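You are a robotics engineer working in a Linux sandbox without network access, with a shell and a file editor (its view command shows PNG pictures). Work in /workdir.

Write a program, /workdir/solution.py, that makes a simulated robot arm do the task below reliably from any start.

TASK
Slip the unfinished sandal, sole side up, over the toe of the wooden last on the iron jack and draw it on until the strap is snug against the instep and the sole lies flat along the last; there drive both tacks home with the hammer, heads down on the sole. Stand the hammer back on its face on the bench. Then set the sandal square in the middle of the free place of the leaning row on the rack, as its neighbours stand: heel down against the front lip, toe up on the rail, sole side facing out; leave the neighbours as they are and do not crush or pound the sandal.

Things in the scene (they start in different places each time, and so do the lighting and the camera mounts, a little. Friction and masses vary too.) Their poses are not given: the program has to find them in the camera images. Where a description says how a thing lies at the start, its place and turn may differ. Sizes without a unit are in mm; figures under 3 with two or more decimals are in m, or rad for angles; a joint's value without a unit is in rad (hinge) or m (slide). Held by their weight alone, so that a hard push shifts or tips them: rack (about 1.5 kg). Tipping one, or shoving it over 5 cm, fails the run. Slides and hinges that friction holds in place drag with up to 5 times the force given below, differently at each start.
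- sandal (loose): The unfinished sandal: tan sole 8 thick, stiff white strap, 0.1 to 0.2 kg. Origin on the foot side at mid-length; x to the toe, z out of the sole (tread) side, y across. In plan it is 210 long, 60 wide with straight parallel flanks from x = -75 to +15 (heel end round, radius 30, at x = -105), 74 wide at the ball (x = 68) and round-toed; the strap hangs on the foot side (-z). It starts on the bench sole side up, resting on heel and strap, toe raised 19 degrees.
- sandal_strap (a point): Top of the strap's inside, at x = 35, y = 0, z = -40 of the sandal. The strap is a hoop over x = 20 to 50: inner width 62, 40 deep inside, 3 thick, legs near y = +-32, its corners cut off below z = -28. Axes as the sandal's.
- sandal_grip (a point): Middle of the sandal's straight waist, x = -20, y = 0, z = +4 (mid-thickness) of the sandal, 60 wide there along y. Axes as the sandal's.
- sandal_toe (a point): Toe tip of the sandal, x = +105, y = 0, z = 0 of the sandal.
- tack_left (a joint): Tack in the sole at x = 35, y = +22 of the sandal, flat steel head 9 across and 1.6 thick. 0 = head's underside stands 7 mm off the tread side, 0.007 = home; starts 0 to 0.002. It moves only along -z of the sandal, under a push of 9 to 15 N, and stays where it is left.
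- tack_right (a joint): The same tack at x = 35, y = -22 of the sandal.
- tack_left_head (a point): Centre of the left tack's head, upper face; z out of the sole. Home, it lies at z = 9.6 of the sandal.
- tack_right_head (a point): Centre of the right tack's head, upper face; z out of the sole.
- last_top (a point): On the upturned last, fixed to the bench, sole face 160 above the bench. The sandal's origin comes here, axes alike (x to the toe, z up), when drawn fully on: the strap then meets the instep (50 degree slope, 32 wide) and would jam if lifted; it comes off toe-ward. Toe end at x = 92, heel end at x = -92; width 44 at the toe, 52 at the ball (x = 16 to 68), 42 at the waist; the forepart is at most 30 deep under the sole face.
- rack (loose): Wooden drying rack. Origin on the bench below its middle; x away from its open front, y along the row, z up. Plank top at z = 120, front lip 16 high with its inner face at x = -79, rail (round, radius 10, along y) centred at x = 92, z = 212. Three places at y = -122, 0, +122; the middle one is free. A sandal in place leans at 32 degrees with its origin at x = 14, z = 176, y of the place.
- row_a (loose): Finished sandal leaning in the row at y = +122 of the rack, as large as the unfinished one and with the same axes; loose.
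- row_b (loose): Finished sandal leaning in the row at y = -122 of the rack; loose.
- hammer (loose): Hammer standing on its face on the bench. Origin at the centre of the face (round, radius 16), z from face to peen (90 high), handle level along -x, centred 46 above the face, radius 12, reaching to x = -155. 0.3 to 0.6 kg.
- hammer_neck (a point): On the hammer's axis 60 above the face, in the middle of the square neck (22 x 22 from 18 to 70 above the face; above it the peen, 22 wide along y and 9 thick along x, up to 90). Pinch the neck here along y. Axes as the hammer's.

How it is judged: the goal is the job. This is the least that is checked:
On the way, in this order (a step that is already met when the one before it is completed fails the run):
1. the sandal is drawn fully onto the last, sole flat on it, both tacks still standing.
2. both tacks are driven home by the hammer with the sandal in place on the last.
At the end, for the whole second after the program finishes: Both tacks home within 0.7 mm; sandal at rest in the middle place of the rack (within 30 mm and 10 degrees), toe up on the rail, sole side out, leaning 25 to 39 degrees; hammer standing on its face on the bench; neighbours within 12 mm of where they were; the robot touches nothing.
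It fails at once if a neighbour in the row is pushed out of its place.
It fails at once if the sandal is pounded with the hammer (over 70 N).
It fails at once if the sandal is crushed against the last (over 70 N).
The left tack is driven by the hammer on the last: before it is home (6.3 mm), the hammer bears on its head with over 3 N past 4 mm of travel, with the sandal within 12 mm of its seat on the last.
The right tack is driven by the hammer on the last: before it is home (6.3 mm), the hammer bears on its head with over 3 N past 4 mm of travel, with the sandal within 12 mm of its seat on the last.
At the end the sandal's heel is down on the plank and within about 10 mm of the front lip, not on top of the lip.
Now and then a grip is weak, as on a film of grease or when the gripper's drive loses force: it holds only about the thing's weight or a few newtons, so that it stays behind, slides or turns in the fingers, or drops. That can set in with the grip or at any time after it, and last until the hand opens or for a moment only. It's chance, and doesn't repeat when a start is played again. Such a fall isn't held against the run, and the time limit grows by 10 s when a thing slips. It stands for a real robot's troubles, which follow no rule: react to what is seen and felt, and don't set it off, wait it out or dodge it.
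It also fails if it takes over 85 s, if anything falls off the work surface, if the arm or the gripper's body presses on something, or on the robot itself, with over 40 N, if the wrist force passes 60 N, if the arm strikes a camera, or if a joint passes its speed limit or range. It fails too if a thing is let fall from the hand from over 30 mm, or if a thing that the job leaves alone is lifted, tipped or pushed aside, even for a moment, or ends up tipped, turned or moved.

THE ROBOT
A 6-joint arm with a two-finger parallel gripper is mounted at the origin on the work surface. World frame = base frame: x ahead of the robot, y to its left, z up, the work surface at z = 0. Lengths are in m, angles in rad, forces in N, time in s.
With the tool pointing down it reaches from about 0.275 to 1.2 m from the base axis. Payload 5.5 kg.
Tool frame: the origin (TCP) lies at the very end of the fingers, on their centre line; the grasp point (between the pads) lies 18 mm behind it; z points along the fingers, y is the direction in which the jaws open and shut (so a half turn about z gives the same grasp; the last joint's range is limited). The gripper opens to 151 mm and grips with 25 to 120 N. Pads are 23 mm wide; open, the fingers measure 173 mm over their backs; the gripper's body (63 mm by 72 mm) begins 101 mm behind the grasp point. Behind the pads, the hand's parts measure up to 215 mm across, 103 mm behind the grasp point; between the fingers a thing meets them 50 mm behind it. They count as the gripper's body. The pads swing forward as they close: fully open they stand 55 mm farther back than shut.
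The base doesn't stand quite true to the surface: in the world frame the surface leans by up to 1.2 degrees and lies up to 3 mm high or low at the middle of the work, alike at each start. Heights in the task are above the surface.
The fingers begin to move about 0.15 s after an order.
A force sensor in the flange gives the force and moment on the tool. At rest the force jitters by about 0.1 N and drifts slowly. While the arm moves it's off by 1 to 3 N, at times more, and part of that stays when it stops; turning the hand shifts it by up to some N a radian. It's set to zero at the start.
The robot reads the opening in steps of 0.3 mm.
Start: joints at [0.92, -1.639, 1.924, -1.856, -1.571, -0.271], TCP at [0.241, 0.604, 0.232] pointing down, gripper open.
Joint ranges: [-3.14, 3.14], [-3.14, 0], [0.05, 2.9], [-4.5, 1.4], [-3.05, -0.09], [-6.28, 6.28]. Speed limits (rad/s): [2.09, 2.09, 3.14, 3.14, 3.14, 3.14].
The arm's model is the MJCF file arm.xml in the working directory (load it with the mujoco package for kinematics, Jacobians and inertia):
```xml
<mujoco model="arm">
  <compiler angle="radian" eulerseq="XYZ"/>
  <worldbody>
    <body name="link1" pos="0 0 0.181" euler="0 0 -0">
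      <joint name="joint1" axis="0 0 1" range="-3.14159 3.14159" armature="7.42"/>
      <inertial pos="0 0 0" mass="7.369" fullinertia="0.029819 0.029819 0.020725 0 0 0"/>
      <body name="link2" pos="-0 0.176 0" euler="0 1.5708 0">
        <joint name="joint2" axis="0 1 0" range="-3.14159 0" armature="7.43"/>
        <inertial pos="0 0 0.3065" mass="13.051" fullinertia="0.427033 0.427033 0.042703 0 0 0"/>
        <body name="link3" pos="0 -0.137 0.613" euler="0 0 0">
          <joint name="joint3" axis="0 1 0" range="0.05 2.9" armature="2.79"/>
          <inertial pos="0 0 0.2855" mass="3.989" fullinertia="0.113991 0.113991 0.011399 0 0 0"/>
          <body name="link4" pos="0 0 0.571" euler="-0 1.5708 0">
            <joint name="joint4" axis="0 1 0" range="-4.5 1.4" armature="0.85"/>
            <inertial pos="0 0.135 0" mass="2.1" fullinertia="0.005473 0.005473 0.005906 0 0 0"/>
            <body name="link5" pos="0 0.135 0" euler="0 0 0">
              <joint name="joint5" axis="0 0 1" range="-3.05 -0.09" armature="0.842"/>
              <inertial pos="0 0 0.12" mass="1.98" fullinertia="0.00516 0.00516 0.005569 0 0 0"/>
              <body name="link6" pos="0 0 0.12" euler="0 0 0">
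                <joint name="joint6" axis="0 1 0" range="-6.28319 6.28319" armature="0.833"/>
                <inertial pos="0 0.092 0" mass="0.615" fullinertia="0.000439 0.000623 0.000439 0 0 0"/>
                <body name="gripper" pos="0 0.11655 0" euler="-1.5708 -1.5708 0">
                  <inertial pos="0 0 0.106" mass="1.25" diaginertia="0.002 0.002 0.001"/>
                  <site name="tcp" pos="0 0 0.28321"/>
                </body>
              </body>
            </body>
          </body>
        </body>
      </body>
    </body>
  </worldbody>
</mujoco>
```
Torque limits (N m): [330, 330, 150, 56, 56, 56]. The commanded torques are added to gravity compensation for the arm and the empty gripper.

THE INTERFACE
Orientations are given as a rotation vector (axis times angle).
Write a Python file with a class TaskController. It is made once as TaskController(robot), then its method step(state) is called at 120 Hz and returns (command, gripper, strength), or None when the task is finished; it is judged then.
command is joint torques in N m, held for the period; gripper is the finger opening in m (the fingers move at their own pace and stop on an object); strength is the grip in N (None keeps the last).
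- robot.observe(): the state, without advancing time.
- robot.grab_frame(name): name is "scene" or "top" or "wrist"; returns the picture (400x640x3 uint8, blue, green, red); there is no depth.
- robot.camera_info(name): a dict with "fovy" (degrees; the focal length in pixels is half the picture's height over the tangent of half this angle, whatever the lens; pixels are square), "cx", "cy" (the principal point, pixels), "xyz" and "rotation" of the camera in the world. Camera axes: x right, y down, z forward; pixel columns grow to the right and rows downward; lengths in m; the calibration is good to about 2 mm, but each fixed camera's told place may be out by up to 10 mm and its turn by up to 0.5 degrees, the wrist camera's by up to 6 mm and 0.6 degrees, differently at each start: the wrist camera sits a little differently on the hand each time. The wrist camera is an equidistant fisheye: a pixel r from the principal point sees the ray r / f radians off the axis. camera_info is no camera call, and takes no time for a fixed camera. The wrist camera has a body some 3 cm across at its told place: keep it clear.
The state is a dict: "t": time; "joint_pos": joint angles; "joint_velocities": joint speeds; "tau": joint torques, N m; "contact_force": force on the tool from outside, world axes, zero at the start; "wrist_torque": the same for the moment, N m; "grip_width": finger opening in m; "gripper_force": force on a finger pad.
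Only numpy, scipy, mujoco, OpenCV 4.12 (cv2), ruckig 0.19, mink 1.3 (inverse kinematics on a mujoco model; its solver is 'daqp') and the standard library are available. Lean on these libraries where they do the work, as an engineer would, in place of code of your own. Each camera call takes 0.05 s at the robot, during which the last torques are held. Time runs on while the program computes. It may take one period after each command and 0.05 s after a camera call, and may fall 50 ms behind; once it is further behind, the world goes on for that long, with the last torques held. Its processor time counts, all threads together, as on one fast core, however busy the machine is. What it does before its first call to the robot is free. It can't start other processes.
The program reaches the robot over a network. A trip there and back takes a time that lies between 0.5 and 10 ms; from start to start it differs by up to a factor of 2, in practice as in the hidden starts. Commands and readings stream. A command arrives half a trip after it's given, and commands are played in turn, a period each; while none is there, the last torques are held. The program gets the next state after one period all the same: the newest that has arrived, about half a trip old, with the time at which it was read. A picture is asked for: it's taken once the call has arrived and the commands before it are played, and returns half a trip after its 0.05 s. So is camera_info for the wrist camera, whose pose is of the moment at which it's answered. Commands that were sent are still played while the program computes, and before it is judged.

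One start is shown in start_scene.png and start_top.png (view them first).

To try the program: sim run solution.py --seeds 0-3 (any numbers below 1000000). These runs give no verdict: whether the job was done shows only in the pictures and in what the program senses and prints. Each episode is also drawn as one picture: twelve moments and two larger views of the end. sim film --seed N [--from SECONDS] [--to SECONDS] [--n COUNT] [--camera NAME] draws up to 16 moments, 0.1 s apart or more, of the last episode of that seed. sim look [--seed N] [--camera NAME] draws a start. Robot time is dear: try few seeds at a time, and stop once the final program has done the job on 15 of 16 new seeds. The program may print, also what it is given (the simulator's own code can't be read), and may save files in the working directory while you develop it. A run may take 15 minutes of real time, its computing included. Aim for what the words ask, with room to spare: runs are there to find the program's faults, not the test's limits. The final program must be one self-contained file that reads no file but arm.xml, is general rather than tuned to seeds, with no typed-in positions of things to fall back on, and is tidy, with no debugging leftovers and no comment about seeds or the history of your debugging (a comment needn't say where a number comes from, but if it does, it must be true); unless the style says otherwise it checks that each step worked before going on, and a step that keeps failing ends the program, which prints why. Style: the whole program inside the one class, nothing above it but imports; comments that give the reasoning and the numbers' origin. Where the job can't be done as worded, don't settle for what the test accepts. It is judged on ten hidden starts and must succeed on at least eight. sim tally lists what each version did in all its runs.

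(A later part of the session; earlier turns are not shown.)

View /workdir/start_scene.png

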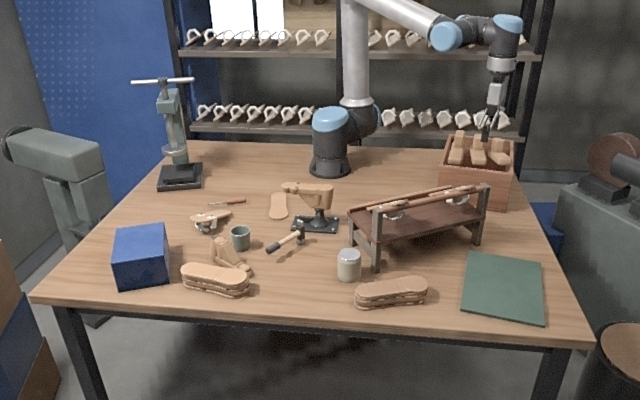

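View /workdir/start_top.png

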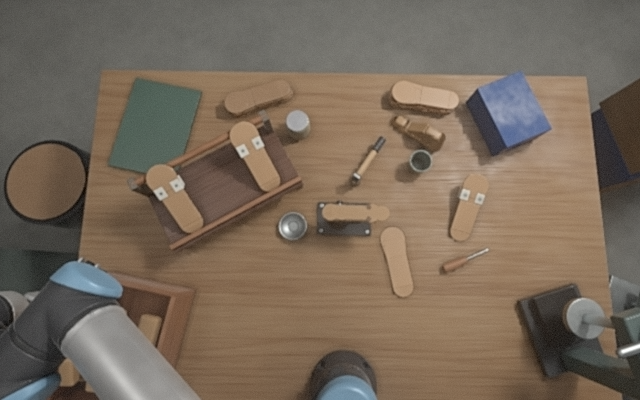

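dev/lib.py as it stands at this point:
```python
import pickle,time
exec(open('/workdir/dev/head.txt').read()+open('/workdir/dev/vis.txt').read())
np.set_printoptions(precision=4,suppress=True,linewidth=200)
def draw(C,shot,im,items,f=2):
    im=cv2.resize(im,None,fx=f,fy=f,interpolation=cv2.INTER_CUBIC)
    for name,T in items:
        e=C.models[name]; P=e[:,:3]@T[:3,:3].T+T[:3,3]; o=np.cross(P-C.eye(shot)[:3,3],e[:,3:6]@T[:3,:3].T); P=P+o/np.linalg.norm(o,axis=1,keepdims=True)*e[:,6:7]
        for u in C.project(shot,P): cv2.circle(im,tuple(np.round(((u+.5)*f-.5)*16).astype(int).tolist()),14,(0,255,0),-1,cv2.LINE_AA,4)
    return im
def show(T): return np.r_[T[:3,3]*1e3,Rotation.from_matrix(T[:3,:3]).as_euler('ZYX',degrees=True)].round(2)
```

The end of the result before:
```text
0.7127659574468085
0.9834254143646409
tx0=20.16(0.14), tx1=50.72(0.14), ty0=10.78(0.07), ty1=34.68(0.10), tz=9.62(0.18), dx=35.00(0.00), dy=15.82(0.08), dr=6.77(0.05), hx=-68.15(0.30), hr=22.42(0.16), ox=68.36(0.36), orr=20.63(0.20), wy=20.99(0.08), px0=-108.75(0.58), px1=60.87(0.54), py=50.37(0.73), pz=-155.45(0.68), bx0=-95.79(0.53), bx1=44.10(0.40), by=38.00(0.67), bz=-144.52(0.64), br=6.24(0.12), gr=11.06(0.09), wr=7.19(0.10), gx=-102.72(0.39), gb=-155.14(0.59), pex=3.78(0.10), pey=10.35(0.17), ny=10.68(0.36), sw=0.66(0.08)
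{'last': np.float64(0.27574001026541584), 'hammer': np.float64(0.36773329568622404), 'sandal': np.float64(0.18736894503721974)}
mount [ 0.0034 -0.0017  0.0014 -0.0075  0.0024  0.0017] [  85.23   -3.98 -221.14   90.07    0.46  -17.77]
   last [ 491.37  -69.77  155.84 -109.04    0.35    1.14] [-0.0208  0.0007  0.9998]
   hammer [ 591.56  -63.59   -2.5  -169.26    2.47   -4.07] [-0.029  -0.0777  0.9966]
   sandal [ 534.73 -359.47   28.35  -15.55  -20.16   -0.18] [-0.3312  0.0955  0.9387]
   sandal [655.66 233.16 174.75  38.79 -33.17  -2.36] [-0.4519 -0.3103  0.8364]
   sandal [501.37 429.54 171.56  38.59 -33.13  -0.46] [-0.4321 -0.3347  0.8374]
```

```bash
cd /workdir; python3 - <<'E'
s=open('dev/vis.txt').read()
a=s.index("    def fit(self")
s=s[:a]+'''    def thing(self, name, pose, spread):
        """A thing to be fitted. spread: how far it may lie from `pose`, (mm, mm, mm, deg, deg, deg) in its own axes."""
        return SimpleNamespace(name=name, pose=pose, guess=pose, spread=spread, shots=[], share=0)

    def fit(self, things, calibrate=False, reaches=(6, 6, 4, 3, 2, 2, 2)):
        """Refine poses on the edges in wrist shots (Gauss-Newton, Cauchy weights).

        With calibrate, the camera's seat on the hand is refined too: its error turns with the hand
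        while the things stay put, so views at different turns tell the two apart.
        Each thing's `share` becomes the share of its points in view that lie on an edge.
        """
        units = np.repeat([.001, np.pi / 180], 3)
        prior = block_diag(*(np.kron(np.eye(2), t.guess[:3, :3].T) / (units * t.spread)[:, None] for t in things),
                           np.diag(1 / (units * ([4, 4, 4, .4, .4, .4] if calibrate else 1e-4))))
        for reach in reaches:
            rows = [prior]
            wanted = [prior @ np.concatenate([self.gap(t.pose, t.guess) for t in things]
                                             + [self.gap(self.mount, self.told_mount) * calibrate])]
            for i, thing in enumerate(things):
                on_edge = []
                for shot in thing.shots:
                    points, gain, miss, weight = self.match_edges(shot, thing.name, thing.pose, reach)
                    jacobian = np.zeros((len(points), len(prior)))
                    jacobian[:, 6 * i:6 * i + 6] = np.c_[gain, np.cross(points - thing.pose[:3, 3], gain)]
                    axes = shot.hand[:3, :3]
                    jacobian[:, -6:] = -np.c_[gain @ axes, np.cross(points - self.eye(shot)[:3, 3], gain) @ axes]
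                    trust = np.sqrt(weight / (1 + (miss / (.3 * reach)) ** 2))
                    rows.append(jacobian * trust[:, None])
                    wanted.append(miss * trust)
                    on_edge.extend((abs(miss) < 1) & (weight > 0))
                thing.share = sum(on_edge) / max(len(on_edge), 30)
            jacobian = np.vstack(rows)
            steps = np.linalg.solve(jacobian.T @ jacobian, jacobian.T @ np.concatenate(wanted)).reshape(-1, 6)
            for thing, step in zip(things, steps):
                thing.pose = self.nudged(thing.pose, step)
            self.mount = self.nudged(self.mount, steps[-1])
'''
s=s.replace('''        fall = np.where(edges[:, 7:8] == 0, abs(fall), edges[:, 7:8] * fall)
        before, here, after, offsets = fall[:, :-2], fall[:, 1:-1], fall[:, 2:], offsets[2:-2]''','''        strength = np.where(edges[:, 7:8] == 0, abs(fall), edges[:, 7:8] * fall)
        before, here, after, offsets = strength[:, :-2], strength[:, 1:-1], strength[:, 2:], offsets[2:-2]''')
s=s.replace('''        weight = (merit[pick] / .06)''','''        miss -= self.BLOOM * np.sign(fall[:, 1:-1][pick])
        weight = (merit[pick] / .06)''')
s=s.replace("    # ------------------------------------------------------------------ vision\n","    # ------------------------------------------------------------------ vision\n\n    BLOOM = .3   # pixels by which bright areas spread into dark ones (measured)\n")
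s=s.replace("rectangle(20, 50, 11, 35, 8.5, 1, 1, 4) + rectangle(20, 50, -35, -11, 8.5, 1, 1, 4)","rectangle(20, 50, 11, 34.5, 9, 1, 1, 4) + rectangle(20, 50, -34.5, -11, 9, 1, 1, 4)")
s=s.replace("arc(69, 0, 0, 21, -95, 95, 0) + flanks(-25, 20, 20, 0, 0)","arc(68.5, 0, 0, 20.7, -95, 95, 0) + flanks(-25, 20, 21, 0, 0)").replace("rectangle(-104, 60, -49, 49, -151,","rectangle(-108, 60, -50, 50, -153,").replace("(-93, 47)","(-95, 45)")
s=s.replace("1, 0, 9.5, 8)","1, 0, 8, 8)")
open('dev/vis.txt','w').write(s)
E
cat > dev/mot.txt <<'E'
    # ------------------------------------------------------------------ arm

    PERIOD = 1 / 120
    SPEED_LIMITS = np.array([2.09, 2.09, 3.14, 3.14, 3.14, 3.14])
    TORQUE_LIMITS = np.array([330, 330, 150, 56, 56, 56])
    BANDWIDTH = 25   # rad/s; well below what a round trip of up to 10 ms plus a period allows

    def hand_at(self, joints):
        self.data.qpos[:] = joints
        mujoco.mj_kinematics(self.model, self.data)
        hand = np.eye(4)
        hand[:3, :3], hand[:3, 3] = self.data.site_xmat[0].reshape(3, 3), self.data.site_xpos[0]
        return hand

    @property
    def hand(self):
        return self.hand_at(self.state['joint_pos'])

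    def joints_for(self, hand, joints):
        """Newton steps from nearby joints, which keeps the arm on its branch."""
        jacobian = np.zeros((6, 6))
        for _ in range(2):
            error = self.gap(self.hand_at(joints), hand)
            mujoco.mj_comPos(self.model, self.data)
            mujoco.mj_jacSite(self.model, self.data, jacobian[:3], jacobian[3:], 0)
            joints = joints + np.linalg.solve(jacobian, error)
        return joints

    def servo(self):
        """Computed-torque tracking of self.goal. The integral takes up the load and the model's errors."""
        joints = self.joints_for(self.goal, self.joints)
        speeds = (joints - self.joints) / self.PERIOD
        error = self.joints - self.state['joint_pos']
        acceleration = ((speeds - self.speeds) / self.PERIOD + self.BANDWIDTH ** 2 * error
                        + 1.6 * self.BANDWIDTH * (self.speeds - self.state['joint_velocities']))
        self.joints, self.speeds = joints, speeds
        self.data.qpos[:], self.data.qvel[:] = self.state['joint_pos'], speeds
        self.data.qacc[:] = acceleration
        mujoco.mj_inverse(self.model, self.data)   # without gravity: the robot adds that itself
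        torque = self.data.qfrc_inverse + self.integral
        push = np.zeros(6)
        mujoco.mj_mulM(self.model, self.data, push, error)
        self.integral += .2 * self.BANDWIDTH ** 3 * push * self.PERIOD
        self.steady += .12 * (torque - self.steady)
        return np.clip(self.steady if self.coasting else torque, -self.TORQUE_LIMITS, self.TORQUE_LIMITS)

    def wait(self, seconds):
        for _ in range(round(seconds / self.PERIOD)):
            yield

    def duration(self, start, end, joints, pace):
        """Time for one minimum-jerk leg (peak speed 1.875, peak acceleration 5.77 times the mean), and its end joints."""
        step = self.gap(start, end)
        distance, angle = np.linalg.norm(step[:3]), np.linalg.norm(step[3:])
        seconds = max(.25, distance / .4, angle / 1.2, np.sqrt(5.77 * distance / 2.5), np.sqrt(5.77 * angle / 8)) / pace
        for part in np.arange(1, 9) / 8:
            previous, joints = joints, self.joints_for(self.nudged(start, part * step), joints)
            seconds = max(seconds, 1.875 * 8 * np.max(abs(joints - previous) / (.7 * self.SPEED_LIMITS)))
            if np.any(joints < self.model.jnt_range[:, 0] + .05) or np.any(joints > self.model.jnt_range[:, 1] - .05):
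                raise RuntimeError('a move would leave the joint ranges')
        return seconds, joints

    def move(self, *waypoints, pace=1.0):
        """Straight legs through the waypoints, overlapped a little so that the hand does not stop at corners."""
        start, joints, legs, end, before = self.goal, self.joints, [], 0, 0
        for a, b in zip((start, *waypoints), waypoints):
            seconds, joints = self.duration(a, b, joints, pace)
            begin = end - .35 * min(seconds, before)
            legs.append((begin, seconds, self.gap(a, b)))
            end, before = begin + seconds, seconds
        for now in np.arange(1, end / self.PERIOD + 1) * self.PERIOD:
            self.goal = start
            for begin, seconds, step in legs:
                u = min(max((now - begin) / seconds, 0), 1)
                self.goal = self.nudged(self.goal, step * u ** 3 * (10 - 15 * u + 6 * u * u))
            yield

    def feel(self, direction, distance, speed, force):
        """Creep along a direction until it is resisted with `force`; returns whether it was.

        The sensor's bias wanders by many newtons as the hand turns, so it is zeroed here, at rest.
        """
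        yield from self.wait(.1)
        readings = []
        for _ in range(12):
            readings.append(self.state['contact_force'])
            yield
        bias, integral = np.mean(readings, axis=0), self.integral.copy()
        travelled = pace = 0
        while travelled < distance:
            readings.append(self.state['contact_force'])
            if (bias - np.mean(readings[-5:], axis=0)) @ direction > force:
                # Stay where the hand is, not where it was sent, so that the push ends here.
                self.joints, self.speeds = self.state['joint_pos'].copy(), np.zeros(6)
                self.goal, self.integral = self.hand, integral
                return True
            pace = min(speed, pace + speed * self.PERIOD / .15)
            travelled += pace * self.PERIOD
            self.goal = self.nudged(self.goal, np.r_[direction * pace * self.PERIOD, 0, 0, 0])
            yield
        self.speeds = np.zeros(6)
        return False

    def set_fingers(self, opening):
        self.opening = opening
        deadline = self.state['t'] + 1.5
        while abs(self.state['grip_width'] - opening) > .002 and self.state['t'] < deadline:
            yield

    def close_on(self, width, strength):
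        """Close the fingers; returns whether they stopped on something of the given width."""
        self.opening, self.strength = 0, strength
        yield from self.wait(.25)
        widths = []
        while len(widths) < 15 or widths[-15] - widths[-1] > .0004:
            widths.append(self.state['grip_width'])
            yield
        return abs(widths[-1] - width) < .004

    def look(self, camera='wrist'):
        """Take a picture at rest. The torque held meanwhile is the recent mean, free of servo noise."""
        yield from self.wait(.2)
        self.coasting = True
        yield
        self.coasting = False
        hand, opening = self.hand, self.state['grip_width']
        picture = self.robot.grab_frame(camera)
        self.state = self.robot.observe()
        return self.make_shot(picture, self.cameras[camera], hand if camera == 'wrist' else None, opening)
E
cat > dev/job.txt <<'E'
    def __init__(self, robot):
        self.model = mujoco.MjModel.from_xml_path('arm.xml')
        self.model.opt.gravity[:] = 0
        self.model.opt.disableflags |= mujoco.mjtDisableBit.mjDSBL_CONSTRAINT
        self.data = mujoco.MjData(self.model)
        self.models = self.build_models()
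        cv2.setNumThreads(1)
        self.robot = robot
        self.cameras = {name: robot.camera_info(name) for name in ('top', 'wrist')}
        self.state = robot.observe()
        self.goal, self.joints = self.hand, self.state['joint_pos'].copy()
        self.speeds, self.integral, self.steady = np.zeros((3, 6))
        self.coasting = False
        self.opening, self.strength = .15, 45
        self.mount = self.told_mount = np.linalg.inv(self.hand) @ self.camera_pose(self.cameras['wrist'])
        self.plan = self.job()

    def step(self, state):
        self.state = state
        try:
            next(self.plan)
        except StopIteration:
            return None
        except RuntimeError as trouble:
            print(f'Stopped at {state["t"]:.1f} s: {trouble}.')
            return None
        return self.servo(), self.opening, self.strength

    def viewpoint(self, target, yaw, pitch=0, roll=0, distance=.27):
        hand = self.pose((0, 0, 0), yaw, pitch, 180 + roll)
        hand[:3, 3] = target[:3] - hand[:3, :3] @ (self.mount[:3, 3] + distance * np.array([-.05, 0, 1]))
        return hand

    def raised(self, pose, height):
        return self.nudged(pose, np.array([0, 0, height, 0, 0, 0]))

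    def sight(self, thing, span=.03):
        shot = yield from self.look()
        if not thing.shots:
            thing.pose, score = self.search(shot, thing.name, thing.pose, (span, span), .002, np.arange(-8, 9, 2))
            thing.guess = thing.pose
        thing.shots.append(shot)
        self.fit([thing])
        self.note('sight', thing)

    def job(self):
        top = yield from self.look('top')
        found = {}
        for name, z, pitch in (('row', 0, 0), ('last', .16, 0), ('hammer', 0, 0), ('sandal', .032, -19)):
            found[name], score = self.search(top, name, self.pose((.55, 0, z), pitch=pitch), (.28, .55), .004, np.arange(0, 360, 4))
            self.note('top', name, found[name], score)
            if name == 'row':
                corners = np.array([[x, y, .18, 1] for x, y in ((-.09, -.18), (.11, -.18), (.11, .18), (-.09, .18))])
                cv2.fillConvexPoly(top.maps, self.project(top, corners @ found[name][:3].T).astype(np.int32), (np.nan, np.nan))
            yield from self.wait(.05)
        row, last, hammer, sandal = (self.thing(n, found[n], [20, 20, 6, 1.5, 1.5, 10]) for n in found)
        yield from self.move(self.raised(self.goal, .08), self.viewpoint(row.pose @ [.01, 0, .18, 1], self.heading(row.pose), -8, 0, .36))
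        yield from self.sight(row)
        yield from self.move(self.viewpoint(last.pose @ [-.01, 0, -.02, 1], self.heading(last.pose) + 90, -18, 0, .29))
        yield from self.sight(last)
        yield from self.move(self.viewpoint(last.pose @ [-.01, 0, -.02, 1], self.heading(last.pose), 0, -22, .32))
        yield from self.sight(last)
        yield from self.move(self.viewpoint(sandal.pose[:3, 3], self.heading(sandal.pose) - 90, 0, 0, .29))
        yield from self.sight(sandal)
        self.opening = .085
        yield from self.move(self.viewpoint(sandal.pose[:3, 3], self.heading(sandal.pose), -19, 0, .3))
        yield from self.sight(sandal)
        self.fit([last, sandal], calibrate=True, reaches=(4, 3, 3, 2, 2, 2))
        self.note('calib', last, sandal, self.mount)
        yield from self.wait(.05)
        self.fit([row])
        self.note('row', row)
        rack = self.thing('rack', row.pose, [5, .5, 2, .5, .5, 2]); rack.shots = row.shots
        self.fit([rack])
        self.note('rack', rack)
        up, along = last.pose[:3, 2], last.pose[:3, 0]

        grip = self.pose((-.005, 0, .004 - .015 - self.setback(.06)), roll=180)
        yield from self.move(sandal.pose @ self.pose((0, 0, .04)) @ grip, sandal.pose @ grip, pace=.8)
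        ok = yield from self.close_on(.06, 45)
        self.note('closed', ok)
        held = np.linalg.inv(self.hand) @ sandal.pose
        yield from self.move(self.raised(self.goal, .03), pace=.7)
        held = yield from self.in_hand('sandal', held)
        onto = lambda x, z: last.pose @ self.pose((x, 0, z)) @ np.linalg.inv(held)
        yield from self.move(self.raised(self.goal, .16), onto(.1, .05), onto(.088, .004), pace=.85)
        held = yield from self.in_hand('sandal', held)
        yield from self.move(onto(.085, .004))
        hit = yield from self.feel(-along, .075, .05, 8)
        self.note('thread', hit, np.linalg.inv(last.pose) @ self.hand @ held)
        hit = yield from self.feel(-up, .01, .008, 3)
        self.note('down', hit, np.linalg.inv(last.pose) @ self.hand @ held)
        hit = yield from self.feel(-along, .018, .012, 8)
        self.note('seat', hit, np.linalg.inv(last.pose) @ self.hand @ held)
        yield from self.set_fingers(.08)
        yield from self.move(self.raised(self.goal, .03), self.viewpoint(last.pose[:3, 3], self.heading(last.pose) + 45, 0, 0, .29))
        sandal = self.thing('sandal', last.pose, [10, 5, 3, 3, 3, 5])
        yield from self.sight(sandal, .016)
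        self.note('on last', np.linalg.inv(last.pose) @ sandal.pose)

        bench = last.pose @ self.pose((0, 0, -.16))
        local = np.linalg.inv(bench) @ hammer.pose
        hammer = self.thing('hammer', bench @ self.pose((local[0, 3], local[1, 3], 0), self.heading(local)), [10, 10, 1, .3, .3, 5])
        self.note('hammer local', local)
        yield from self.move(self.viewpoint(hammer.pose @ [-.06, 0, .06, 1], self.heading(hammer.pose) + 180, 0, 0, .37))
        yield from self.sight(hammer)
        self.opening = .044
        grip = self.pose((.001, 0, .062), 180, 12, 180) @ self.pose((0, 0, .018 + self.setback(.022)))
        yield from self.move(self.raised(hammer.pose @ grip, .08))
        yield from self.sight(hammer)
        yield from self.move(hammer.pose @ grip, pace=.7)
        ok = yield from self.close_on(.022, 90)
        self.note('closed', ok)
        held = np.linalg.inv(self.hand) @ hammer.pose
        yield from self.move(self.raised(self.goal, .015), pace=.7)
        yield from self.in_hand('hammer', held)
        yaw = self.heading(np.linalg.inv(sandal.pose) @ hammer.pose)
        local = np.linalg.inv(last.pose) @ sandal.pose
        seat = last.pose @ self.pose((local[0, 3], local[1, 3], 0), self.heading(local))
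        over = lambda x, y, z: seat @ self.pose((x, y, z), yaw) @ np.linalg.inv(held)
        yield from self.move(self.raised(self.goal, .19), over(-.005, 0, .04), over(-.005, 0, .014), pace=.85)
        hit = yield from self.feel(-up, .012, .01, 8)
        self.note('sole', hit, np.linalg.inv(seat) @ self.hand @ held)
        for y in (.02, -.02):
            yield from self.move(self.raised(self.goal, .018), over(.035, y, .027), over(.035, y, .02))
            hit = yield from self.feel(-up, .018, .01, 28)
            self.note('tack', hit, np.linalg.inv(seat) @ self.hand @ held)
        yield from self.move(self.raised(self.goal, .03))
        yield from self.in_hand('hammer', held)
        stand = hammer.pose @ np.linalg.inv(held)
        yield from self.move(self.raised(stand, .2), self.raised(stand, .006), pace=.85)
        hit = yield from self.feel(-up, .012, .01, 6)
        self.note('stand', hit, np.linalg.inv(hammer.pose) @ self.hand @ held)
        yield from self.set_fingers(.044)
        yield from self.move(self.raised(self.goal, .08))
        hammer = self.thing('hammer', hammer.pose, hammer.spread)
        yield from self.sight(hammer, .01)

        self.opening = .08
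        yield from self.move(self.raised(self.goal, .1), self.viewpoint(last.pose @ [.01, 0, 0, 1], self.heading(last.pose), 0, 0, .29))
        sandal = self.thing('sandal', last.pose, [10, 5, 1, 1, 1, 5])
        yield from self.sight(sandal, .016)
        self.note('on last', np.linalg.inv(last.pose) @ sandal.pose)
        grip = self.pose((-.005, 0, .004 - .015 - self.setback(.06)), roll=180)
        yield from self.move(sandal.pose @ self.pose((0, 0, .04)) @ grip, sandal.pose @ grip, pace=.8)
        ok = yield from self.close_on(.06, 45)
        self.note('closed', ok)
        held = np.linalg.inv(self.hand) @ sandal.pose
        yield from self.move(onto(.008, .002), onto(.015, .004))
        hit = yield from self.feel(along, .075, .06, 10)
        self.note('off', hit)
        held = yield from self.in_hand('sandal', held)
        heel = self.pose((.105, 0, 0))
        lean = lambda x, z, angle: rack.pose @ self.pose((-.075 + x, 0, .12 + z), pitch=-angle) @ heel @ np.linalg.inv(held)
        yield from self.move(self.raised(self.goal, .15), lean(.008, .13, 25), lean(.008, .03, 35), pace=.85)
        held = yield from self.in_hand('sandal', held)
        yield from self.move(lean(.008, .007, 35))
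        hit = yield from self.feel(-rack.pose[:3, 2], .014, .008, 2.5)
        self.note('plank', hit, np.linalg.inv(rack.pose) @ self.hand @ held @ np.linalg.inv(heel))
        yield from self.move(self.raised(self.goal, .001))
        hit = yield from self.feel(-rack.pose[:3, 0], .012, .008, 2)
        self.note('lip', hit, np.linalg.inv(rack.pose) @ self.hand @ held @ np.linalg.inv(heel))
        pivot = self.goal @ held @ np.linalg.inv(heel)
        yield from self.move(pivot @ self.pose(pitch=1.8) @ heel @ np.linalg.inv(held), pace=.5)
        yield from self.set_fingers(.08)
        yield from self.move(self.goal @ self.pose((0, 0, -.08)))
        sandal = self.thing('sandal', rack.pose @ self.pose((.014, 0, .176), pitch=-32), [10, 10, 5, 5, 5, 5])
        yield from self.sight(sandal, .016)
        self.note('in rack', np.linalg.inv(rack.pose) @ sandal.pose)

    def in_hand(self, name, held):
        shot = yield from self.look()
        thing = self.thing(name, shot.hand @ held, [5, 1, 3, 1, 2, 1])
        thing.shots.append(shot)
        self.fit([thing])
        self.note('in hand', thing, np.linalg.inv(shot.hand @ held) @ thing.pose)
        return held

E
cat > dev/wrap.txt <<'E'

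import pickle, time, os
Base = TaskController
class TaskController(Base):
    def __init__(s, robot):
        s.L=[]; s.S=[]; s.N=[]; s.F=[]
        super().__init__(robot)
        s.tag='%s_%d'%(TAG,time.time()*10%1e7)
    def make_shot(s,picture,info,hand=None,opening=0):
        sh=super().make_shot(picture,info,hand,opening); sh.k=len(s.S); s.S.append((s.state['t'],picture,info,hand,opening)); return sh
    def fit(s,things,*a,**k):
        super().fit(things,*a,**k); s.F.append([(t.name,t.pose,[x.k for x in t.shots],t.share,s.mount) for t in things])
    def note(s,*a):
        def f(x):
            if isinstance(x,SimpleNamespace): return '%s %s q=%.2f #%d'%(x.name,f(x.pose),x.share,x.shots[-1].k if x.shots else -1)
            if isinstance(x,np.ndarray) and x.shape==(4,4): return '['+' '.join('%.1f'%v for v in np.r_[x[:3,3]*1e3,Rotation.from_matrix(x[:3,:3]).as_euler('ZYX',degrees=True)])+']'
            if isinstance(x,(float,np.floating)): return '%.4g'%x
            return str(x)
        s.N.append('%.1f w%.1f g%.0f '%(s.state['t'],s.state['grip_width']*1e3,s.state['gripper_force'])+' '.join(map(f,a)))
    def step(s,st):
        try: r=super().step(st)
        except Exception:
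            import traceback; print(traceback.format_exc()); r=None
        s.L.append(np.r_[st['t'],st['joint_pos'],s.goal[:3,3],st['contact_force'],st['wrist_torque'],st['grip_width'],st['gripper_force'],s.opening])
        if r is None or st['t']>LIMIT:
            print('tag',s.tag); open('/workdir/data/%s.txt'%s.tag,'w').write('\n'.join(s.N)+'\n')
            pickle.dump(dict(L=np.array(s.L),S=s.S,F=s.F,told=s.told_mount,mount=s.mount),open('/workdir/data/%s.pkl'%s.tag,'wb')); return None
        return r
E
cat > dev/go.sh <<'E'
#!/bin/bash
# go.sh TAG SEEDS [LIMIT]
cd /workdir
(cat dev/head.txt dev/job.txt dev/mot.txt; echo; cat dev/vis.txt; echo "TAG='$1'; LIMIT=${3:-200}"; cat dev/wrap.txt) > dev/run.py
sim run dev/run.py --seeds $2 | tee data/out_$1.log
E
chmod +x dev/go.sh; dev/go.sh a 1; cat data/a_*.txt
```

```text
seed 1: stopped at 42.37 s: the force at the wrist passed 60 N (42.37 s, 0.81 s of it while the program computed)
  peaks (forces smoothed over 0.04 s; joint_speed as a share of its limit): {'wrist_N': 62.55, 'joint_speed': 0.67}
seed 1 drawn, picture: /workdir/pics/film_3_1.png
1 run
cat: 'data/a_*.txt': No such file or directory
```

View /workdir/pics/film_3_1.png

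```bash
cd /workdir; sim film --seed 1 --from 36 --to 42.4 --n 12 --camera wrist
```

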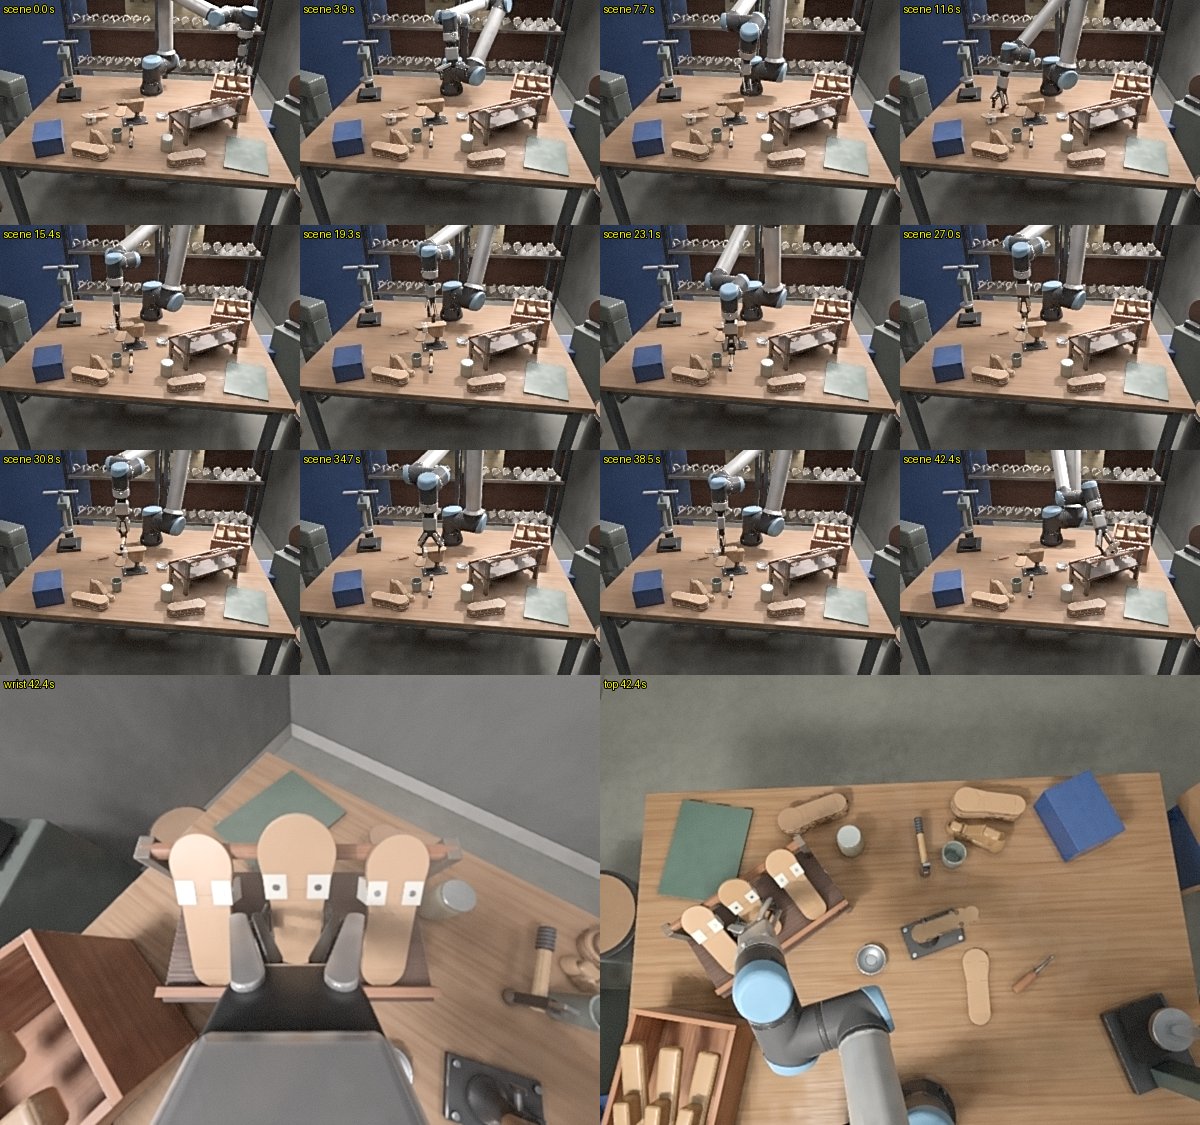

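```text
picture: /workdir/pics/part_0_1.png
```

```bash
cd /workdir; python3 - <<'E'
s=open('dev/job.txt').read()
s=s.replace("lean(.008, .13, 25), lean(.008, .03, 35), pace=.85)","lean(-.07, .14, 28), lean(.003, .024, 35), pace=.85)").replace("lean(.008, .007, 35)","lean(.007, .007, 35)")
open('dev/job.txt','w').write(s)
E
cat > dev/wrap.txt <<'E'

import pickle, time, os
Base = TaskController
class TaskController(Base):
    def __init__(s, robot):
        s.L=[]; s.nS=0
        s.tag='%s_%d'%(TAG,time.time()*10%1e7); print('tag',s.tag)
        s.out=open('/workdir/data/%s.pkl'%s.tag,'wb',0); s.txt=open('/workdir/data/%s.txt'%s.tag,'w',1)
        super().__init__(robot)
        s.put('told',s.told_mount)
    def put(s,k,v): s.out.write(pickle.dumps((k,v)))
    def make_shot(s,picture,info,hand=None,opening=0):
        sh=super().make_shot(picture,info,hand,opening); sh.k=s.nS; s.nS+=1; s.put('S',(s.state['t'],picture,info,hand,opening)); return sh
    def fit(s,things,*a,**k):
        super().fit(things,*a,**k); s.put('F',[(t.name,t.pose,[x.k for x in t.shots],t.share,s.mount) for t in things])
    def note(s,*a):
        def f(x):
            if isinstance(x,SimpleNamespace): return '%s %s q=%.2f #%d'%(x.name,f(x.pose),x.share,x.shots[-1].k if x.shots else -1)
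            if isinstance(x,np.ndarray) and x.shape==(4,4): return '['+' '.join('%.1f'%v for v in np.r_[x[:3,3]*1e3,Rotation.from_matrix(x[:3,:3]).as_euler('ZYX',degrees=True)])+']'
            if isinstance(x,(float,np.floating)): return '%.4g'%x
            return str(x)
        s.txt.write('%.1f w%.1f g%.0f '%(s.state['t'],s.state['grip_width']*1e3,s.state['gripper_force'])+' '.join(map(f,a))+'\n')
    def step(s,st):
        try: r=super().step(st)
        except Exception:
            import traceback; print(traceback.format_exc()); r=None
        s.put('L',np.r_[st['t'],st['joint_pos'],s.goal[:3,3],st['contact_force'],st['wrist_torque'],st['grip_width'],st['gripper_force'],s.opening])
        if st['t']>LIMIT: return None
        return r
E
cat >> dev/lib.py <<'E'
import glob
def load(tag):
    f=open(sorted(glob.glob('/workdir/data/%s*.pkl'%tag))[-1],'rb'); d={}
    while True:
        try: k,v=pickle.load(f)
        except Exception: break
        d.setdefault(k,[]).append(v)
    d['L']=np.array(d['L']); d['told']=d['told'][0]; return d
E
dev/go.sh b 1-2; tail -n 60 data/b_*.txt
```

```text
seed 1: ran (48.08 s, 0.82 s of it while the program computed)
  peaks (forces smoothed over 0.04 s; joint_speed as a share of its limit): {'wrist_N': 24.16, 'joint_speed': 0.67}
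  printed:
    tag b_2179397
seed 2: ran (50.28 s, 0.78 s of it while the program computed)
  peaks (forces smoothed over 0.04 s; joint_speed as a share of its limit): {'wrist_N': 23.8, 'joint_speed': 0.69}
  printed:
    tag b_2179397
seed 1 drawn, picture: /workdir/pics/film_5_1.png
seed 2 drawn, picture: /workdir/pics/film_5_2.png
2 run
0.3 w150.0 g0 top row [542.0 344.0 0.0 40.0 0.0 0.0] 0.7635
0.7 w150.0 g0 top last [522.0 -28.0 160.0 -88.0 0.0 0.0] 0.4867
0.9 w150.0 g0 top hammer [670.0 -12.0 0.0 -164.0 0.0 0.0] 0.6686
1.0 w150.0 g0 top sandal [418.0 -304.0 32.0 4.0 -19.0 0.0] 0.878
2.72.6 w150.0 g0 sight row [509.7 378.3 -7.9 34.0 0.2 -0.4] q=0.85 #4.5.0 w150.0 g0 sight last [481.6 -83.6 154.3 -71.4 -0.0 0.7] q=0.82 7.28.0 w150.0 g0 sight last [481.6 -83.6 154.2 -71.5 -0.1 0.7] q=0.488.6 9.1 w150.0 g0 sight sandal [503.0 -323.8 28.4 -36.8 -19.5 0.1] q=1.10.8 w11.2 w84.9 g0 sight sandal [503.2 -323.6 28.0 -36.9 -19.4 -0.4] q=0.56 #5
11.2 w84.9 g0 calib last [483.0 -86.3 156.8 -71.4 -0.1 0.8] q=0.53 #3 sandal [499.8 -323.0 30.4 -36.8 -19.4 0.2] q=0.78 #5 [82.8 0.3 -224.6 90.0 0.1 -17.9]
11.2 w84.9 g0 row row [512.7 376.2 -5.7 33.9 0.1 -0.4] q=0.84 #1
11.2 w84.9 g0 rack rack [512.5 376.1 -4.8 33.9 0.2 -0.5] q=12.1 w5812.4 w58.5 g47 clos12.8 w5813.1 w58.5 g48 in hand sandal [497.2 -318.6 58.9 -36.9 -19.9 -0.2] q=1.00 #6 [-4.3 1.8 0.5 -0.0 15.9 w58.5 g48 in hand sandal [510.9 -118.6 158.6 -90.0 -0.3 0.9] q=0.85 #7 [-0.4 -0.2 -1.2 -0.6 -0.3 -0.0]
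17.9 w58.5 g48 thread False [9.8 0.0 4.0 -0.0 0.0 -0.0]
18.7 w58.5 g49 down True [9.8 0.2 0.2 0.0 -0.0 0.0]
20.1 w58.5 g48 seat True [-2.5 0.4 0.4 -0.0 -0.2 0.0]
21.6 w79.9 g0 sight sandal [509.2 -30.3 155.0 -89.8 -0.2 1.8] q=0.98 #8
21.6 w79.9 g0 on last [-0.7 -1.1 -0.7 -0.4 -0.2 0.9]
21.6 w79.9 g0 hammer local [-17.5 157.4 1.8 -74.6 -0.9 -0.3]
22.7 w79.9 g0 sight hammer [658.2 -10.5 -1.8 -167.2 0.9 0.2] q=0.71 #9
23.4 w44.0 g0 sight hammer [657.4 -10.2 -1.6 -167.0 0.9 0.2] q=0.72 #10
24.5 w18.7 g92 closed True
25.1 w18.7 g91 in hand hammer [656.1 -9.1 12.4 -167.7 1.0 1.1] q=0.98 #11 [0.5 -1.1 -0.2 -0.7 0.2 0.9]
27.5 w18.7 g92 sole True [-4.8 0.2 7.7 -77.1 0.0 0.0]
29.6 w19.28.1 w18.7 g94 tack True [35.3 20.4 8.2 -100.331.8 w19.030.4 w18.7 g94 tack True [35.4 -19.7 7.8 -100.3 0.0 0.0]
30.9 w18.7 g90 in hand hammer [475.7 -124.4 194.2 -174.2 1.0 1.3] q=0.63 #12 [-0.1 -1.7 -0.1 -34.5 w18.7 g933.1 w18.7 g91 stand True [-0.2 0.1 0.1 0.0 0.0 0.0]
34.1 w44.0 g0 sight hammer [662.3 -46.5 -0.9 -175.5 0.8 -037.6 w79.9 g0 s35.9 w79.9 g0 sight sandal [485.9 -86.6 156.9 -71.6 0.3 0.8] q=0.99 #14
35.9 w79.9 g0 on last [1.2 2.6 -0.0 -38.8 w58.5 g437.0 w58.5 g4840.7 w58.5 g439.0 w58.5 g48 off False
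39.2 w58.5 g48 in hand sandal [513.8 -171.3 161.0 -71.5 -0.5 0.6] q=0.96 #15 [0.4 2.2 -0.0 -0.144.4 w58.5 g42.2 w58.5 g48 in hand sandal [522.6 388.1 200.2 34.2 -35.4 -0.9] q=1.00 #16 [0.8 2.4 0.5 -0.045.9 w58.5 g43.8 w58.5 g48 plank True [-67.6 -0.0 119.1 0.0 47.5 w58.5 g45.3 w58.5 g48 lip True [-75.5 -0.1 120.2 0.0 49.0 w79.9 g46.8 w79.9 g0 sight sandal [520.8 386.8 174.1 34.0 -31.6 -0.7] q=1.00 #17
46.8 w79.9 g0 in rack [12.2 2.6 179.0 -0.2 -31.8 -0.1]
```

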